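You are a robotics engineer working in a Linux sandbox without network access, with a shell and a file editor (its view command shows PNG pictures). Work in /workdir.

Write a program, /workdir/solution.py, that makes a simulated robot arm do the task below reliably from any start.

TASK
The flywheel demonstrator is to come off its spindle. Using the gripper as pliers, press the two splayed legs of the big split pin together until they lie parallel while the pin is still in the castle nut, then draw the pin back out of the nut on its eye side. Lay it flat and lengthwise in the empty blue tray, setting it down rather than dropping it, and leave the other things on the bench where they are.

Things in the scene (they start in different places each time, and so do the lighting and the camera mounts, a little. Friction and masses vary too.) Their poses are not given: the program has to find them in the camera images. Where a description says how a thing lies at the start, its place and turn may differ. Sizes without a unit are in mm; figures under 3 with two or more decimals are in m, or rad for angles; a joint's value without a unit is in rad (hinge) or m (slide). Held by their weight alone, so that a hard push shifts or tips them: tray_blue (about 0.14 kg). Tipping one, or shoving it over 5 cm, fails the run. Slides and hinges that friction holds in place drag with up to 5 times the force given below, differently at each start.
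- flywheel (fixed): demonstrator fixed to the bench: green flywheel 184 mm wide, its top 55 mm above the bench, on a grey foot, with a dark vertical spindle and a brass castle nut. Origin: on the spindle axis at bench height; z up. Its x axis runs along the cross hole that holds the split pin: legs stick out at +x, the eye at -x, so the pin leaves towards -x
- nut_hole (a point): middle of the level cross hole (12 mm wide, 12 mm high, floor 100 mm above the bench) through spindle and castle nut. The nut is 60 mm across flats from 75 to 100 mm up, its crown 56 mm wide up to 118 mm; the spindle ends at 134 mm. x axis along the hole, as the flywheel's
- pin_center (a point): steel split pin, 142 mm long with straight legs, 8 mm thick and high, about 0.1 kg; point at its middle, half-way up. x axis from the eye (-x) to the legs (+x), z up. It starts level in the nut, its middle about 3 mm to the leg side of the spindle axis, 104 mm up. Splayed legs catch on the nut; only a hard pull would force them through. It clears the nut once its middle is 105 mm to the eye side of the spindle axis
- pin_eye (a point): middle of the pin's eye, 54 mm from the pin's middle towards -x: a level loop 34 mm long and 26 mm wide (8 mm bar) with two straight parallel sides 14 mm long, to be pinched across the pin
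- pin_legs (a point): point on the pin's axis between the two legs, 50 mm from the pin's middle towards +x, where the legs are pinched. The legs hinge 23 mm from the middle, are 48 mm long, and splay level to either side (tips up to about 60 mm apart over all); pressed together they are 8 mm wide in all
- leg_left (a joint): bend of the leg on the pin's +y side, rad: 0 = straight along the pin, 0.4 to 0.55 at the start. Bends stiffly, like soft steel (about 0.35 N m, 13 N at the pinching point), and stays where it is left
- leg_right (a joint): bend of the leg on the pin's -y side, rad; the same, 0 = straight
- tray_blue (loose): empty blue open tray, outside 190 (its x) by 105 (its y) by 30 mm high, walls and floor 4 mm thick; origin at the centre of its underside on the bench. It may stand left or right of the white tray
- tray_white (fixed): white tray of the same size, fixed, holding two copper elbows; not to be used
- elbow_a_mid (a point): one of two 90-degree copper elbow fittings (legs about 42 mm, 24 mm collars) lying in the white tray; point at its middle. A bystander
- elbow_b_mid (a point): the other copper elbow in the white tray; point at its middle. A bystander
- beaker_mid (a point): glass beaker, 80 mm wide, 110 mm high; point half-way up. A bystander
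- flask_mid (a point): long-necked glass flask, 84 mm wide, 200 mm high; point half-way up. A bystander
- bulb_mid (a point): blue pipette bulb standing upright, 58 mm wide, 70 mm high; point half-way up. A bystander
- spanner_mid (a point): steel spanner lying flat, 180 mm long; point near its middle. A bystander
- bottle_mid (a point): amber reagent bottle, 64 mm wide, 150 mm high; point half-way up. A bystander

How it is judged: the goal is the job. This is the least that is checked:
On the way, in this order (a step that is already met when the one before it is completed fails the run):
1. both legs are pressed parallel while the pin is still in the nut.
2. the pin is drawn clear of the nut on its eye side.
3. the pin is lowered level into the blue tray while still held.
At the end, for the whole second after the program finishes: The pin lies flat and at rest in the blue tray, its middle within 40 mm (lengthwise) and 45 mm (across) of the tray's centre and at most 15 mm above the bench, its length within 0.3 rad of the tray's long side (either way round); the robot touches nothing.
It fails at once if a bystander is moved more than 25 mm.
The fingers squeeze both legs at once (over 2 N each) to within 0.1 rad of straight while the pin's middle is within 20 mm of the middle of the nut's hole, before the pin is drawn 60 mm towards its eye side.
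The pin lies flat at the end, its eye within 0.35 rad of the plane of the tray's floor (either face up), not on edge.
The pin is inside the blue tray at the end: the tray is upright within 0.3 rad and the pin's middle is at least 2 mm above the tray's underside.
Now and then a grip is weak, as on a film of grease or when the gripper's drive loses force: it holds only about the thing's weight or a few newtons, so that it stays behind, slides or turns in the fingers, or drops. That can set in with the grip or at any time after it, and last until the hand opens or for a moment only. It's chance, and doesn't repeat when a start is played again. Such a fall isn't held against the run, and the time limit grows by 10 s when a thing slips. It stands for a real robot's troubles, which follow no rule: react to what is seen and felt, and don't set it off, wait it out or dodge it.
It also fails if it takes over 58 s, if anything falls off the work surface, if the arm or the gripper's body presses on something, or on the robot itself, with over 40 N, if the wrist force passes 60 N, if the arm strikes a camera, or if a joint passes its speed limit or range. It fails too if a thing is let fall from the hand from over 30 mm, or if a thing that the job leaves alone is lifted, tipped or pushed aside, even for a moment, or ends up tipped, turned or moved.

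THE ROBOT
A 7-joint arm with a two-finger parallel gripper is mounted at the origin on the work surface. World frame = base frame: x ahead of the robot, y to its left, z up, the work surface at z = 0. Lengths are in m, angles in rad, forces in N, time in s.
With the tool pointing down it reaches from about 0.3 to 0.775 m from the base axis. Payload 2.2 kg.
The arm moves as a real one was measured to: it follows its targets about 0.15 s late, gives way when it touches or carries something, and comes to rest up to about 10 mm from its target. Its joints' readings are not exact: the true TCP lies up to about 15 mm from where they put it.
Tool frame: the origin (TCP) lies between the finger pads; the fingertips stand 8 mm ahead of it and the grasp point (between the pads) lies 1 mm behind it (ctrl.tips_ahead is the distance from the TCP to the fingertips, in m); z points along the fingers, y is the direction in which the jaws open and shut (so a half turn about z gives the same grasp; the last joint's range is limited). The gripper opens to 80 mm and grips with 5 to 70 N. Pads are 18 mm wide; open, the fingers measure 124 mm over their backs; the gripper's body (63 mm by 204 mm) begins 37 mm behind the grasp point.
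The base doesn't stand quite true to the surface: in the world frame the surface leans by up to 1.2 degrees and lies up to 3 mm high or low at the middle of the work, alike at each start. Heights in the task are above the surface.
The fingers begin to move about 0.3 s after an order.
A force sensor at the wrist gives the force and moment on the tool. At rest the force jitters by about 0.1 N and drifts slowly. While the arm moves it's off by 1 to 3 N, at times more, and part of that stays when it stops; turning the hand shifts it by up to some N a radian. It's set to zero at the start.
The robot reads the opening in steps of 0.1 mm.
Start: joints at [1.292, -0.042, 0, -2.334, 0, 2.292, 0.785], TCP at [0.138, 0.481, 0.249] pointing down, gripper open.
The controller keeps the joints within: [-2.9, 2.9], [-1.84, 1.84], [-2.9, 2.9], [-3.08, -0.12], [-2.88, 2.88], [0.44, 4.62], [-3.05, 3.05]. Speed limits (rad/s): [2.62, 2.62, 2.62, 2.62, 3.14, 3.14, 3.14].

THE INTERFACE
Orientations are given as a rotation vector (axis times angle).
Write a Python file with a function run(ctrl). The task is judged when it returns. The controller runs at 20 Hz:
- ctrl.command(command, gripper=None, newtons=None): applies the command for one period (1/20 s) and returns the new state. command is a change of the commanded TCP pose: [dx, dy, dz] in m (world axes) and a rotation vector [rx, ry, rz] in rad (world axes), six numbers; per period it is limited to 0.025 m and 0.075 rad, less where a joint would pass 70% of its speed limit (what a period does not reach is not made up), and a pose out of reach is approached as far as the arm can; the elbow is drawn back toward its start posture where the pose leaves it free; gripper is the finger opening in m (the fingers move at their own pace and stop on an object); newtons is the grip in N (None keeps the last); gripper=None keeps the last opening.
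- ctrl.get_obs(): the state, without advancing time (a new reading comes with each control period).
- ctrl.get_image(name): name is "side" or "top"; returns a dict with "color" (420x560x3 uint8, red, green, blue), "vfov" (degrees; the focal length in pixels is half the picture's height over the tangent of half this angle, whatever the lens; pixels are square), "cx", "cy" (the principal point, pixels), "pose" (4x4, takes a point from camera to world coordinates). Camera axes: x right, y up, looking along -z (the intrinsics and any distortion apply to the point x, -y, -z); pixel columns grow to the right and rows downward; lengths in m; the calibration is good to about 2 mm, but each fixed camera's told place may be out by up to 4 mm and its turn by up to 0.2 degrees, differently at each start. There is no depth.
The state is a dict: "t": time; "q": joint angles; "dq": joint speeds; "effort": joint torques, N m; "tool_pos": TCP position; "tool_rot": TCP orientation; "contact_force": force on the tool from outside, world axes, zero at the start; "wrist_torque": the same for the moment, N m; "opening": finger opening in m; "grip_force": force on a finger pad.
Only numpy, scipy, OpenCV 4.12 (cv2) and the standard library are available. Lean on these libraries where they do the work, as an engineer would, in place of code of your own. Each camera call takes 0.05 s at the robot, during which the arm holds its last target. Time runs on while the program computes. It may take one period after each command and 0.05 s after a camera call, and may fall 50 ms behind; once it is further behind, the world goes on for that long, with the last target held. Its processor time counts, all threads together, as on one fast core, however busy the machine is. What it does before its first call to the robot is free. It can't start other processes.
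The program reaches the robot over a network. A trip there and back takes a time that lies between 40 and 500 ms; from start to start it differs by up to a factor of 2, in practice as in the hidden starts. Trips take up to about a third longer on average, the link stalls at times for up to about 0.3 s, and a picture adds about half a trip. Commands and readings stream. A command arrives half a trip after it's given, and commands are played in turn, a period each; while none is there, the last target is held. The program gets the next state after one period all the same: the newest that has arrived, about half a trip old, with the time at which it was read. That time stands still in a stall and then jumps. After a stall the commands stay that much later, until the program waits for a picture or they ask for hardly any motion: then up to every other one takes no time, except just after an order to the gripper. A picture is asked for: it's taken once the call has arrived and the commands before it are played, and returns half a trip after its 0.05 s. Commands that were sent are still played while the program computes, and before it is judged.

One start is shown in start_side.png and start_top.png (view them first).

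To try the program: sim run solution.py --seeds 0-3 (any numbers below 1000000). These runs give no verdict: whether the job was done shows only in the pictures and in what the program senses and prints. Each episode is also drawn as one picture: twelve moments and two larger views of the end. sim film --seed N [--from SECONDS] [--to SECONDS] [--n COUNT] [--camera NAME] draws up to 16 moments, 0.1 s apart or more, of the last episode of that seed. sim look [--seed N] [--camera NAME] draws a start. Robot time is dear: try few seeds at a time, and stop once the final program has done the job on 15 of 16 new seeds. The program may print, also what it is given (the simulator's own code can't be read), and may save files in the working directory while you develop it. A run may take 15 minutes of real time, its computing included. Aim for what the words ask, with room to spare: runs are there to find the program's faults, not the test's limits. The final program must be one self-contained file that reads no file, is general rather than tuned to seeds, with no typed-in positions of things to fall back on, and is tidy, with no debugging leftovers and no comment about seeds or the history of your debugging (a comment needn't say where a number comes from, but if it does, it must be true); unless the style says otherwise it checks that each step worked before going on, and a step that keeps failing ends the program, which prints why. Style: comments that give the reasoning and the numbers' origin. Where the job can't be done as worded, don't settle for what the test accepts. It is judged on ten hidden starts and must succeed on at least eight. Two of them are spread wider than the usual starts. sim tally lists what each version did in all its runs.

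View /workdir/start_side.png

View /workdir/start_top.png

```bash
cd /workdir; ls -la; sim --help; sim run --help; sim look --help; sim film --help; nproc; python3 -V
```

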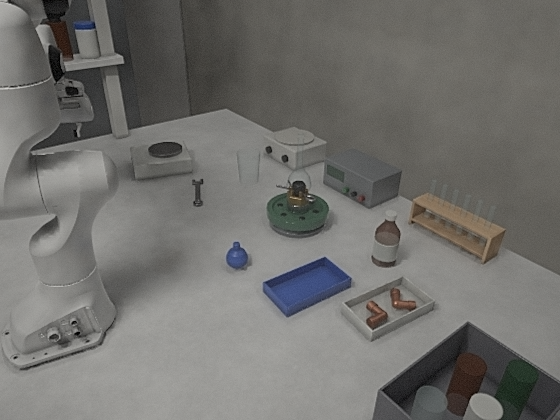

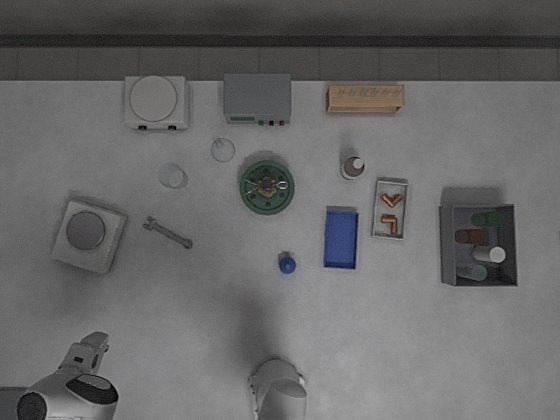

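```text
total 620
drwxr-xr-x  3 agent agent   4096 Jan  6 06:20 .
drwxr-xr-x 23 root  root    4096 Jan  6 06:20 ..
drwxr-xr-x  2 agent agent   4096 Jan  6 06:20 pics
-rw-r--r--  1 agent agent 320385 Jan  1  1970 start_side.png
-rw-r--r--  1 agent agent 297403 Jan  1  1970 start_top.png
usage: sim [-h] {run,look,film,tally} ...

positional arguments:
  {run,look,film,tally}

options:
  -h, --help            show this help message and exit
usage: sim run [-h] [--seeds SEEDS] [--film] program

positional arguments:
  program

options:
  -h, --help     show this help message and exit
  --seeds SEEDS
  --film
usage: sim look [-h] [--seed SEED] [--camera CAMERA]

options:
  -h, --help       show this help message and exit
  --seed SEED
  --camera CAMERA
usage: sim film [-h] [--seed SEED] [--from START] [--to STOP] [--n N]
                [--camera CAMERA]

options:
  -h, --help       show this help message and exit
  --seed SEED
  --from START
  --to STOP
  --n N
  --camera CAMERA
4
Python 3.13.15
```

```bash
cd /workdir; mkdir -p data; cat > grab.py <<'E'
import numpy as np, cv2, pickle, time, os
def run(ctrl):
    o=ctrl.get_obs(); print(o, ctrl.tips_ahead, [a for a in dir(ctrl) if not a.startswith('_')])
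    d={'obs':o}
    for n in ('top','side'):
        d[n]=[ctrl.get_image(n) for _ in range(4)]
        print(n,{k:v for k,v in d[n][0].items() if k!='color'}, ctrl.get_obs()['t'])
    k=len(os.listdir('/workdir/data'))
    pickle.dump(d,open('/workdir/data/s%d_%d.pkl'%(k,os.getpid()),'wb'))
E
sim run grab.py --seeds 0-1; ls data pics; sim look --seed 2; sim tally
```

```text
seed 0: ran (2.18 s)
  peaks (forces smoothed over 0.04 s; joint_speed as a share of its limit): {'wrist_N': 0.05, 'joint_speed': 0.0}
  printed:
    {'t': 0.0, 'q': array([ 1.29189078e+00, -4.24170373e-02,  1.17467516e-04, -2.33642534e+00,
           -2.38152732e-08,  2.29235423e+00,  7.85417483e-01]), 'dq': array([-0.0013065 , -0.00098278, -0.00103249, -0.00032062,  0.00046387,
            0.00229997,  0.00040539]), 'effort': array([  0.31190683, -27.06689616,   0.29616788,  21.0684253 ,
             0.45987584,   2.37858547,   0.04869089]), 'tool_pos': array([0.13736284, 0.47988076, 0.2485881 ]), 'tool_rot': array([ 2.50776879e+00,  1.89061238e+00, -2.06925199e-03]), 'contact_force': array([0., 0., 0.]), 'wrist_torque': array([-0.00266473, -0.00172365, -0.00400818]), 'grip_force': 0.0, 'opening': 0.08054599999999999} 0.008 ['MotionError', 'command', 'get_image', 'get_obs', 'tips_ahead']
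    top {'vfov': 57.23732776942771, 'cx': 277.99638713490356, 'cy': 205.2432401693365, 'pose': array([[-0.0059598 ,  0.99492129, -0.10047943,  0.45202086],
           [-0.99997552, -0.00556125,  0.00424619, -0.02061295],
           [ 0.00366584,  0.10050228,  0.99493007,  1.31634927],
           [ 0.        ,  0.        ,  0.        ,  1.        ]])} 0.425
    side {'vfov': 50.138030546434806, 'cx': 281.77295200753633, 'cy': 214.2086801907768, 'pose': array([[ 0.76057328,  0.31924558, -0.56534109, -0.1133305 ],
           [-0.6489622 ,  0.39983503, -0.64728665, -0.8192592 ],
           [ 0.01939977,  0.85919393,  0.51128215,  0.71452705],
           [ 0.        ,  0.        ,  0.        ,  1.        ]])} 0.8667
seed 1: ran (2.33 s)
  peaks (forces smoothed over 0.04 s; joint_speed as a share of its limit): {'wrist_N': 0.05, 'joint_speed': 0.0}
  printed:
    {'t': 0.0, 'q': array([ 1.29190198e+00, -4.24067672e-02,  1.01839250e-04, -2.33643649e+00,
            3.14184385e-06,  2.29238387e+00,  7.85395333e-01]), 'dq': array([-0.00111001, -0.00048378,  0.00153104,  0.00084178,  0.00063254,
            0.00128006,  0.00079034]), 'effort': array([  0.31325158, -27.05688993,   0.30097824,  21.0803366 ,
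             0.46878926,   2.38242856,   0.04853422]), 'tool_pos': array([0.13736484, 0.47988111, 0.24858077]), 'tool_rot': array([ 2.50775990e+00,  1.89063646e+00, -2.06184743e-03]), 'contact_force': array([0., 0., 0.]), 'wrist_torque': array([ 0.00395531, -0.00904958,  0.00267741]), 'grip_force': 0.0, 'opening': 0.08054599999999999} 0.008 ['MotionError', 'command', 'get_image', 'get_obs', 'tips_ahead']
    top {'vfov': 57.23732776942771, 'cx': 277.99638713490356, 'cy': 205.2432401693365, 'pose': array([[-2.01683270e-02,  9.93824086e-01, -1.09118852e-01,
             4.36722233e-01],
           [-9.99796588e-01, -2.00638740e-02,  2.05522035e-03,
            -1.07545883e-02],
           [-1.46819411e-04,  1.09138106e-01,  9.94026585e-01,
             1.33879985e+00],
           [ 0.00000000e+00,  0.00000000e+00,  0.00000000e+00,
             1.00000000e+00]])} 0.4917
    side {'vfov': 50.138030546434806, 'cx': 281.77295200753633, 'cy': 214.2086801907768, 'pose': array([[ 0.74898003,  0.35339767, -0.56048104, -0.11398676],
           [-0.66247626,  0.38355436, -0.64343706, -0.80469678],
           [-0.01241421,  0.8532269 ,  0.52139212,  0.72867197],
           [ 0.        ,  0.        ,  0.        ,  1.        ]])} 1.0083
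2 run
data:
s0_869.pkl
s1_870.pkl

pics:
picture: /workdir/pics/look_1.png
version 1, grab.py: 2 runs, on seeds 0-1; peak wrist force 0 N, highest fall 0 mm, largest shift of a thing to be left alone 0 mm
The program as it stands hasn't run.
```

```bash
cd /workdir; cat > v.py <<'E'
import pickle,glob,cv2,numpy as np
def proj(im,P):
    T=im['pose'];p=(np.asarray(P)-T[:3,3])@T[:3,:3];f=210/np.tan(np.radians(im['vfov'])/2)
    return np.stack([im['cx']+f*p[...,0]/-p[...,2],im['cy']-f*p[...,1]/-p[...,2]],-1)
if __name__=='__main__':
  rows=[]
  for fn in sorted(glob.glob('data/s*.pkl')):
    d=pickle.load(open(fn,'rb'));r=[]
    for n in('top','side'):
        c=d[n][0]['color'];h=cv2.cvtColor(cv2.blur(c,(3,3)),cv2.COLOR_RGB2HSV)
        m=((h[...,0]>50)&(h[...,0]<90)&(h[...,1]>70)&(h[...,2]>40)).astype('u1')
        N,l,s,ce=cv2.connectedComponentsWithStats(m);i=1+np.argmax(s[1:,4]);x,y=ce[i].astype(int)
        if n=='side':y-=15
        for im in (c,np.mean([a['color'] for a in d[n]],0).astype('u1')):
            r.append(cv2.resize(np.clip(im[y-40:y+40,x-40:x+40]*1.5,0,255).astype('u1'),None,fx=6,fy=6,interpolation=cv2.INTER_CUBIC))
    rows.append(np.hstack(r))
  cv2.imwrite('z.png',np.vstack(rows)[...,::-1])
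E
python3 v.py; python3 -c "import matplotlib; print('mpl')"; python3 -c "import mujoco"
```

View /workdir/z.png

View /workdir/pics/look_1.png

```text
Traceback (most recent call last):
  File "/workdir/v.py", line 17, in <module>
    cv2.imwrite('z.png',np.vstack(rows)[...,::-1])
                        ~~~~~~~~~^^^^^^
ValueError: all the input array dimensions except for the concatenation axis must match exactly, but along dimension 1, the array at index 0 has size 1920 and the array at index 1 has size 1896
Traceback (most recent call last):
  File "<string>", line 1, in <module>
    import matplotlib; print('mpl')
    ^^^^^^^^^^^^^^^^^
ModuleNotFoundError: No module named 'matplotlib'
```

```text
The path /workdir/z.png does not exist. Please provide a valid path.
```

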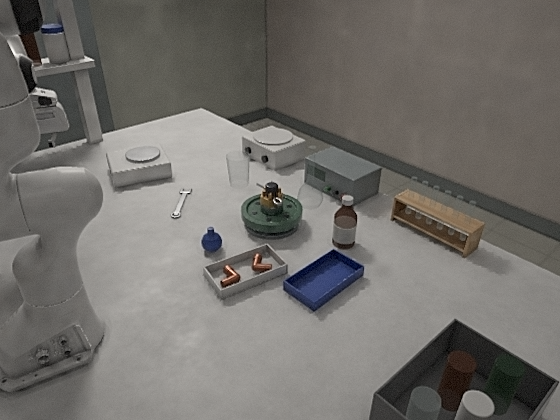

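```bash
cd /workdir; sed -i "s/    o=ctrl.get_obs(); print.*/    o=ctrl.get_obs()/; /print(n,/d; s/range(4)/range(3)/; s/s%d_%d.pkl'%(k,os.getpid())/s%02d_%d.pkl'%(k,os.getpid())/" grab.py; mv data/s0_* data/s00_a.pkl; mv data/s1_* data/s01_a.pkl; sim run grab.py --seeds 2-11 | grep seed; ls data
python3 - <<'E'
import pickle,glob,cv2,numpy as np
ds=[pickle.load(open(f,'rb')) for f in sorted(glob.glob('data/s*.pkl'))]
for n in('top','side'):
    cv2.imwrite(n+'.png',np.vstack([np.hstack([d[n][0]['color'] for d in ds[i:i+3]]) for i in (0,3,6,9)])[...,::-1])
E
```

View /workdir/top.png

View /workdir/side.png

```text
seed 2: ran (2.02 s, 0.05 s of it while the program computed)
seed 3: ran (2.17 s)
seed 4: ran (1.97 s)
seed 5: ran (2.14 s, 0.07 s of it while the program computed)
seed 6: ran (2.14 s, 0.06 s of it while the program computed)
seed 7: ran (2.05 s)
seed 8: ran (2.15 s, 0.18 s of it while the program computed)
seed 9: ran (2.08 s)
seed 10: ran (2.0 s)
seed 11: ran (1.97 s)
s00_a.pkl
s01_a.pkl
s02_1675.pkl
s03_1679.pkl
s04_1676.pkl
s05_1677.pkl
s06_2464.pkl
s07_2726.pkl
s08_2729.pkl
s09_2731.pkl
s10_3067.pkl
s11_3666.pkl
```

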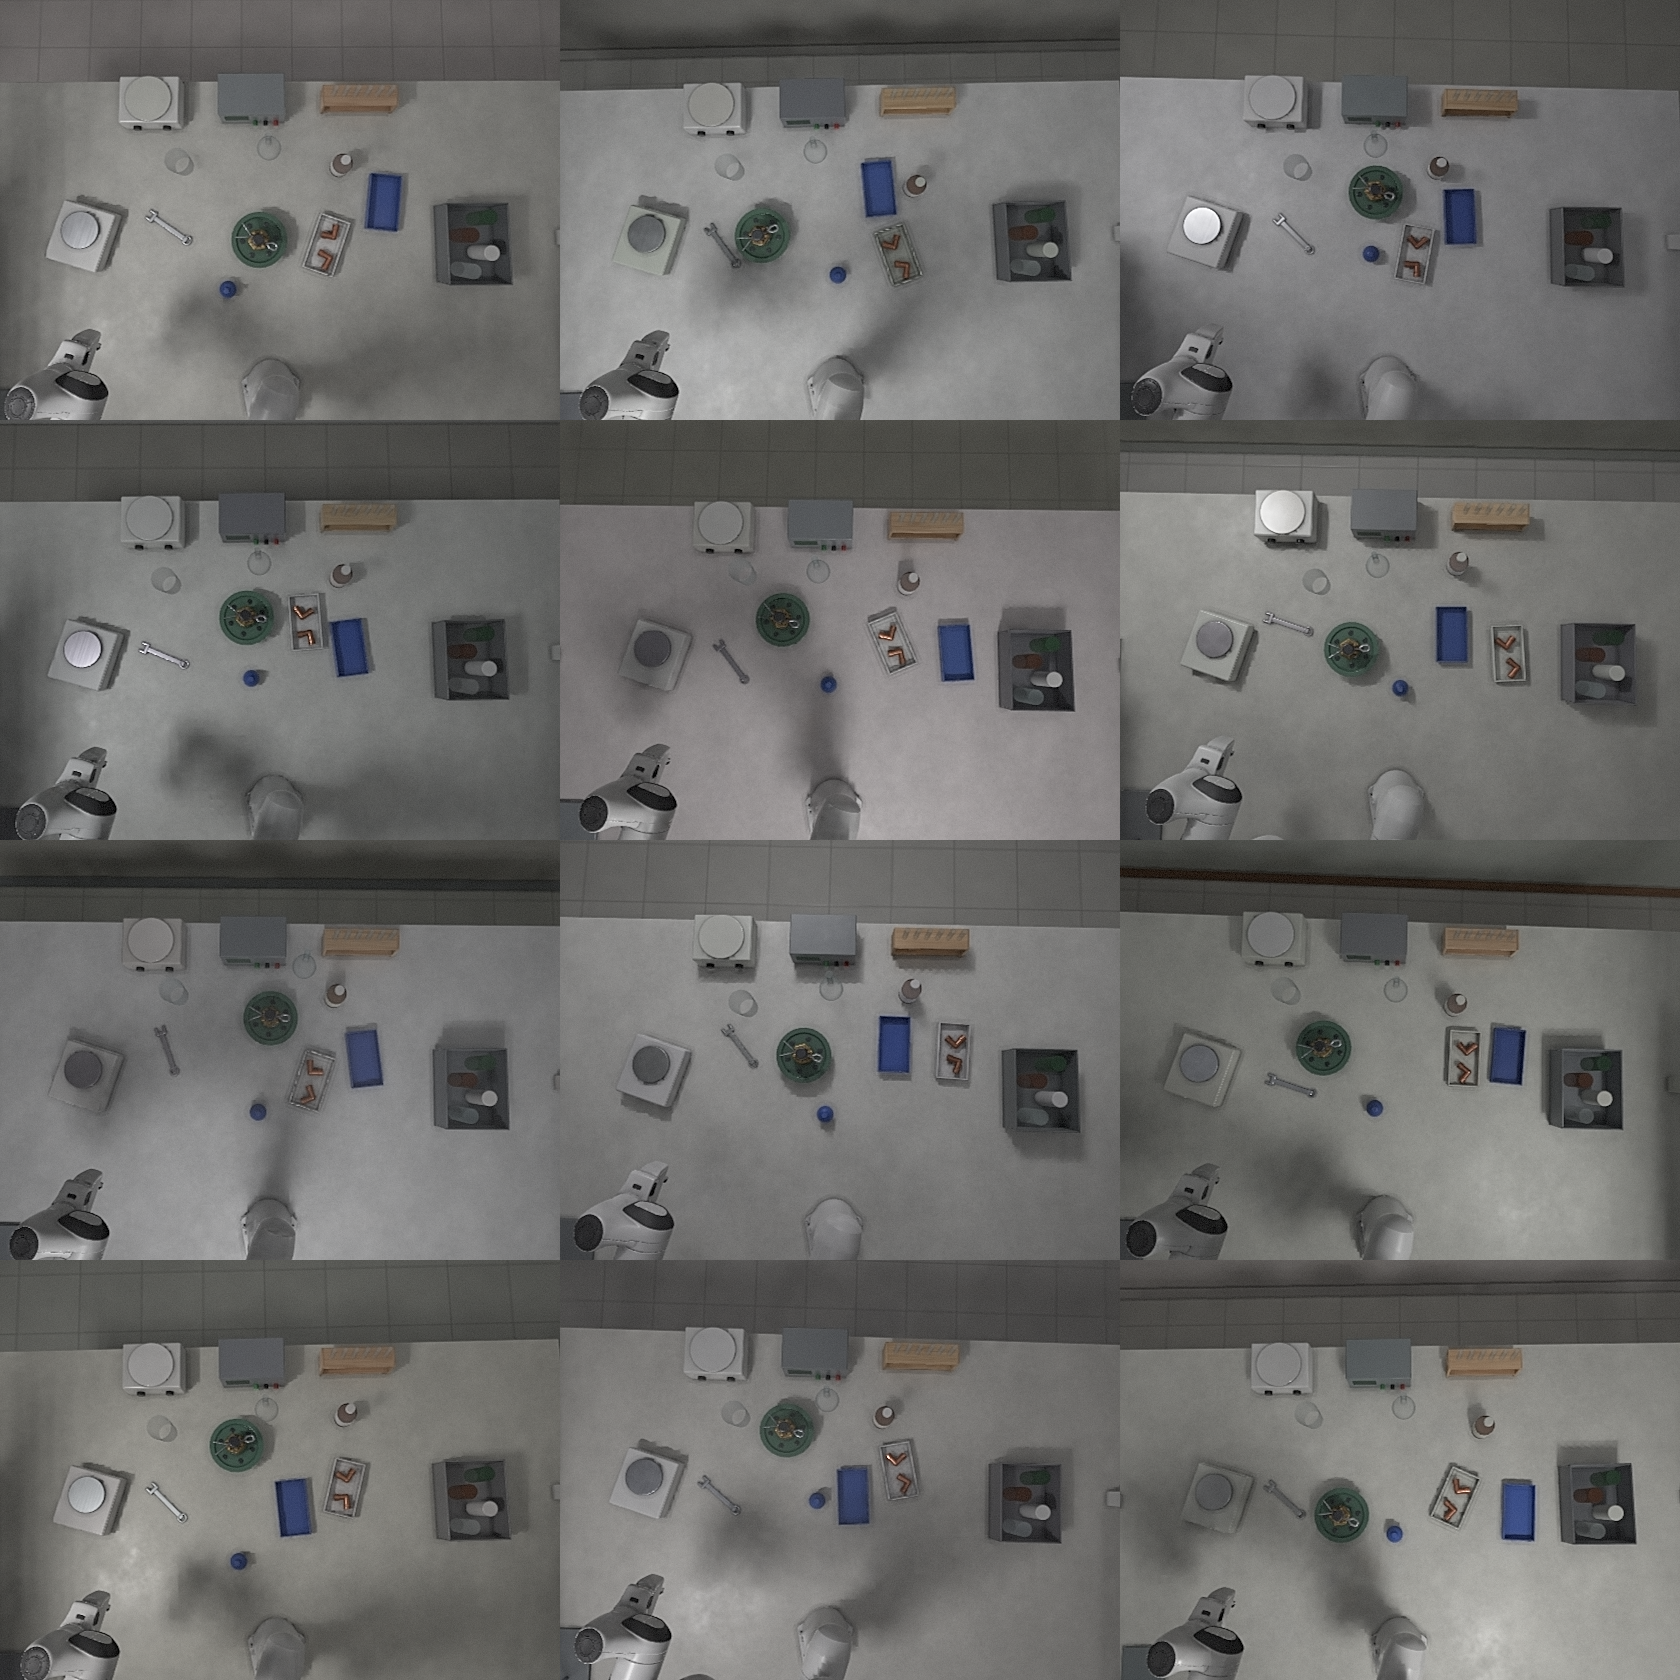

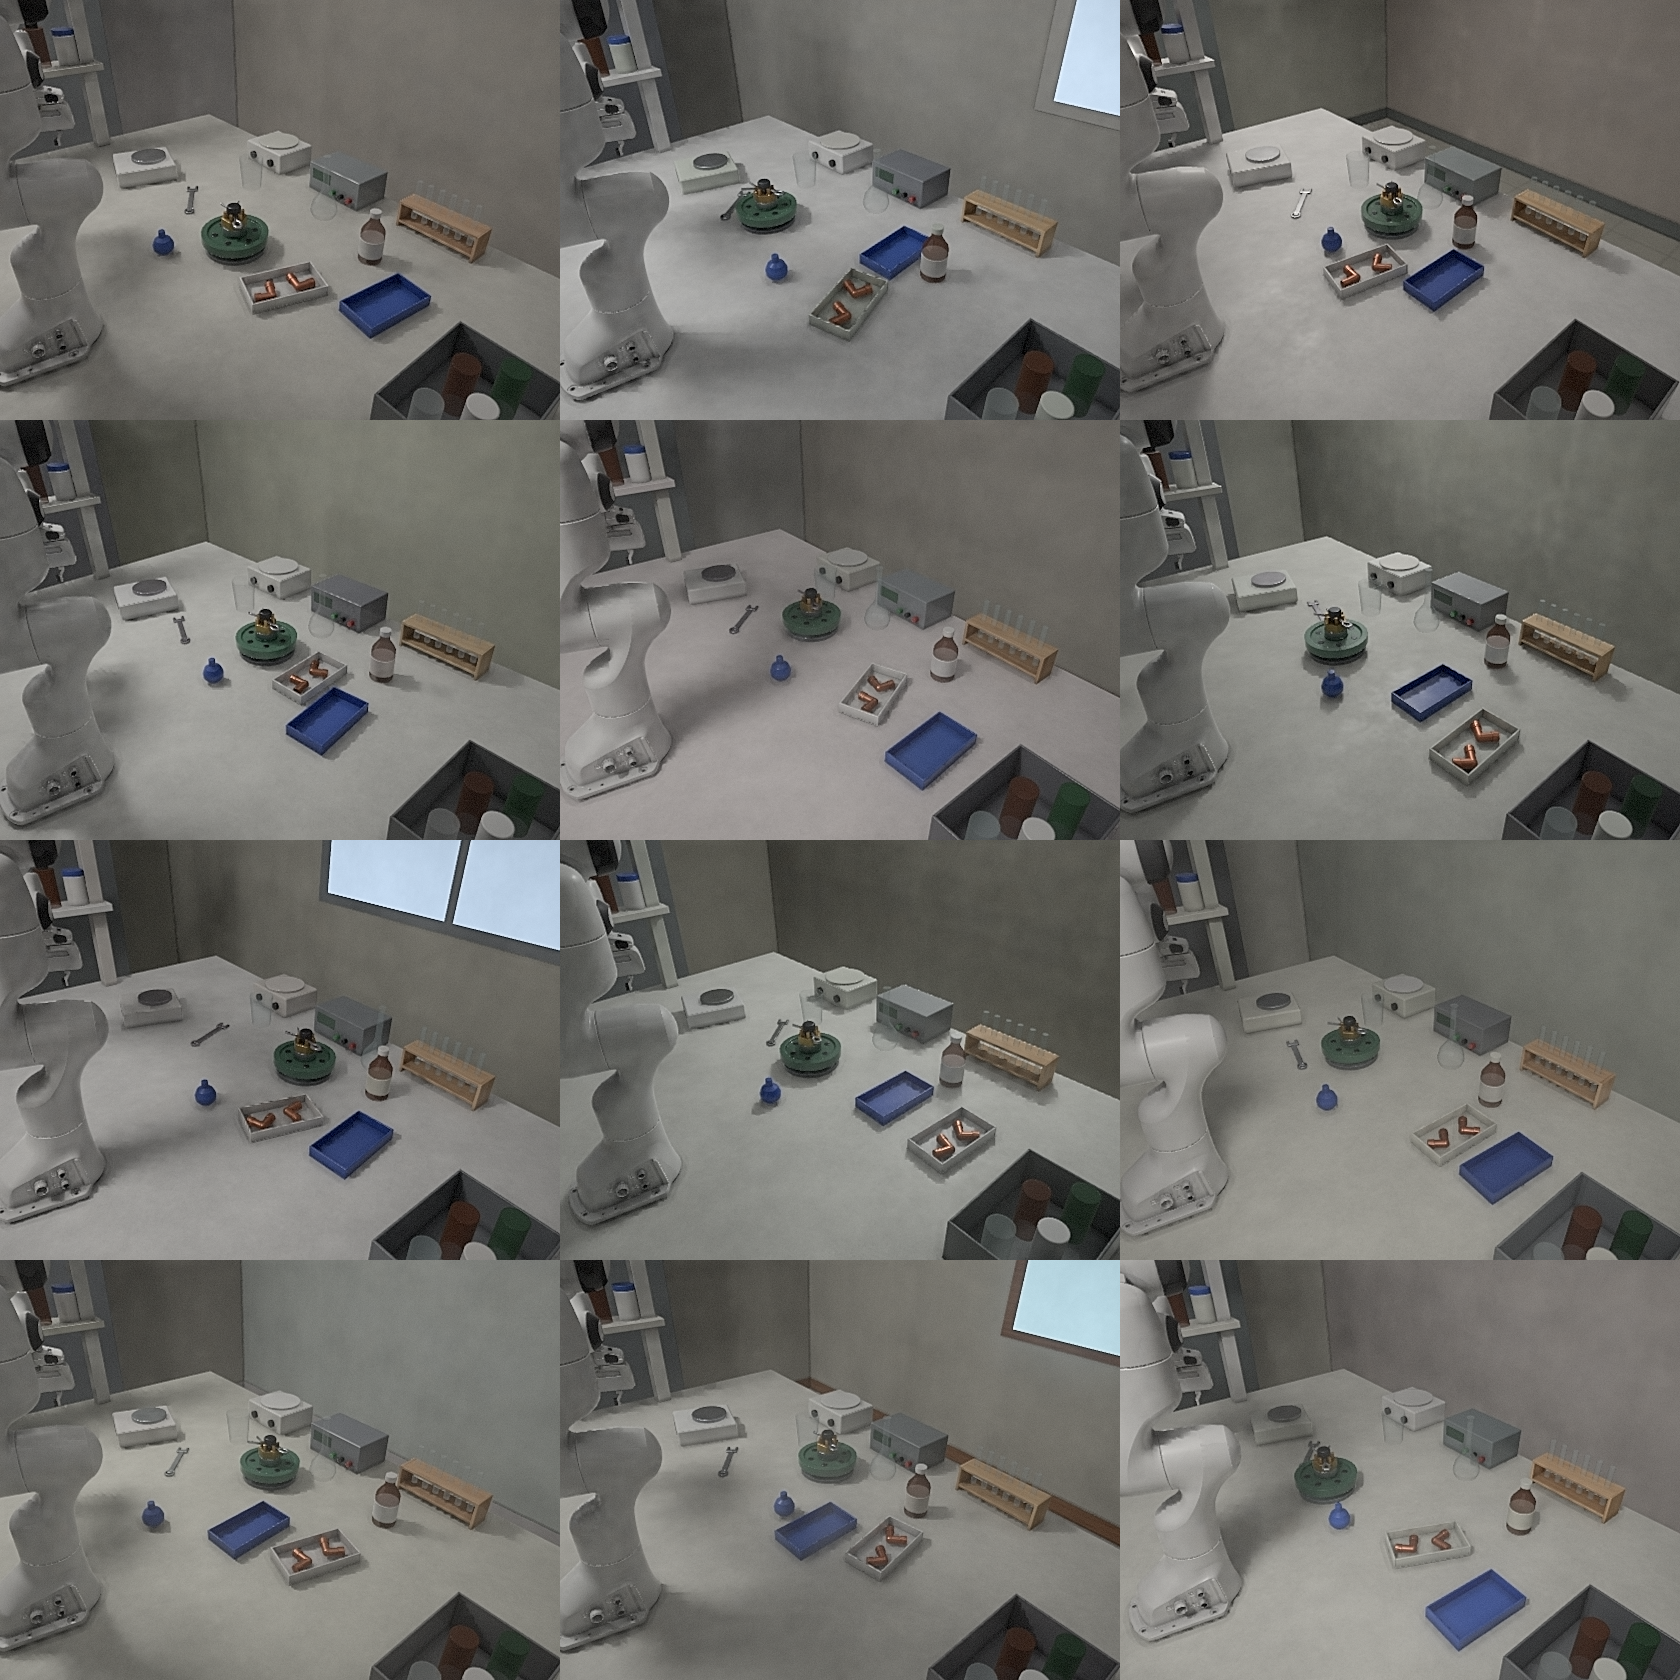

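```bash
cd /workdir; cat > v.py <<'E'
import pickle,glob,cv2,numpy as np
def proj(im,P):
    T=im['pose'];p=(np.asarray(P)-T[:3,3])@T[:3,:3];f=210/np.tan(np.radians(im['vfov'])/2)
    return np.stack([im['cx']+f*p[...,0]/-p[...,2],im['cy']-f*p[...,1]/-p[...,2]],-1)
def back(im,uv,z):
    T=im['pose'];f=210/np.tan(np.radians(im['vfov'])/2)
    d=T[:3,:3]@[(uv[0]-im['cx'])/f,-(uv[1]-im['cy'])/f,-1];return T[:3,3]+d*(z-T[2,3])/d[2]
if __name__=='__main__':
  rows=[]
  for fn in sorted(glob.glob('data/s*.pkl')):
    d=pickle.load(open(fn,'rb'));r=[]
    c=d['top'][0]['color'];h=cv2.cvtColor(cv2.blur(c,(3,3)),cv2.COLOR_RGB2HSV)
    m=((h[...,0]>50)&(h[...,0]<90)&(h[...,1]>70)&(h[...,2]>30)).astype('u1')
    N,l,s,ce=cv2.connectedComponentsWithStats(m);i=1+np.argmax(s[1:,4]);P=back(d['top'][0],ce[i],.055);P[2]=.08;print(P)
    for n in('top','side'):
        x,y=proj(d[n][0],P).astype(int)
        for im in (np.mean([a['color'] for a in d[n]],0).astype('u1'),):
            r.append(cv2.resize(np.clip(im[y-40:y+40,x-40:x+40]*1.6,0,255).astype('u1'),None,fx=6,fy=6,interpolation=cv2.INTER_CUBIC))
    rows.append(np.hstack(r))
  cv2.imwrite('z.png',np.vstack([np.hstack(rows[i:i+2]) for i in (0,2,4)])[...,::-1])
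  cv2.imwrite('z2.png',np.vstack([np.hstack(rows[i:i+2]) for i in (6,8,10)])[...,::-1])
E
python3 v.py
```

View /workdir/z.png

View /workdir/z2.png

```text
[ 0.53834268 -0.72114537  0.08      ]
Traceback (most recent call last):
  File "/workdir/v.py", line 19, in <module>
    rows.append(np.hstack(r))
                ~~~~~~~~~^^^
ValueError: all the input array dimensions except for the concatenation axis must match exactly, but along dimension 0, the array at index 0 has size 480 and the array at index 1 has size 414
```

```text
The path /workdir/z.png does not exist. Please provide a valid path.
```

```text
The path /workdir/z2.png does not exist. Please provide a valid path.
```

```bash
cd /workdir; python3 - <<'E'
import pickle,glob,cv2,numpy as np
from v import *
d=pickle.load(open('data/s00_a.pkl','rb'));c=d['top'][0]['color'];h=cv2.cvtColor(cv2.blur(c,(3,3)),cv2.COLOR_RGB2HSV)
print(h[240,236:250],h[215,478:486],h[200,385],h[288,228])
E
sed -i 's/(h\[...,1\]>70)&(h\[...,2\]>30))/(h[...,1]>50)\&(h[...,2]>25))/; s/    N,l,s,ce=/    m=cv2.morphologyEx(m,cv2.MORPH_CLOSE,np.ones((5,5)));N,l,s,ce=/' v.py; python3 v.py
```

View /workdir/z.png

View /workdir/z2.png

```text
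[[ 75  62  58]
 [ 74  57  58]
 [ 75  45  68]
 [ 76  40  70]
 [ 77  37  62]
 [ 77  32  55]
 [ 81  33  54]
 [ 77  34  53]
 [ 75  36  57]
 [ 60  28  63]
 [ 44  40  70]
 [ 32  46  84]
 [ 25  55 106]
 [ 22  60 124]] [[65 56 55]
 [68 58 53]
 [65 65 51]
 [67 64 52]
 [66 66 54]
 [66 65 55]
 [66 66 54]
 [66 72 53]] [113 131 113] [113 140  84]
[0.46669931 0.03386607 0.08      ]
[0.48640846 0.23917871 0.08      ]
[0.62226558 0.04700562 0.08      ]
[0.59444541 0.08440911 0.08      ]
[0.59733265 0.17765925 0.08      ]
[0.47504634 0.15713209 0.08      ]
[ 0.5364326  -0.73212463  0.08      ]
Traceback (most recent call last):
  File "/workdir/v.py", line 19, in <module>
    rows.append(np.hstack(r))
                ~~~~~~~~~^^^
ValueError: all the input array dimensions except for the concatenation axis must match exactly, but along dimension 0, the array at index 0 has size 480 and the array at index 1 has size 306
```

```text
The path /workdir/z.png does not exist. Please provide a valid path.
```

```text
The path /workdir/z2.png does not exist. Please provide a valid path.
```

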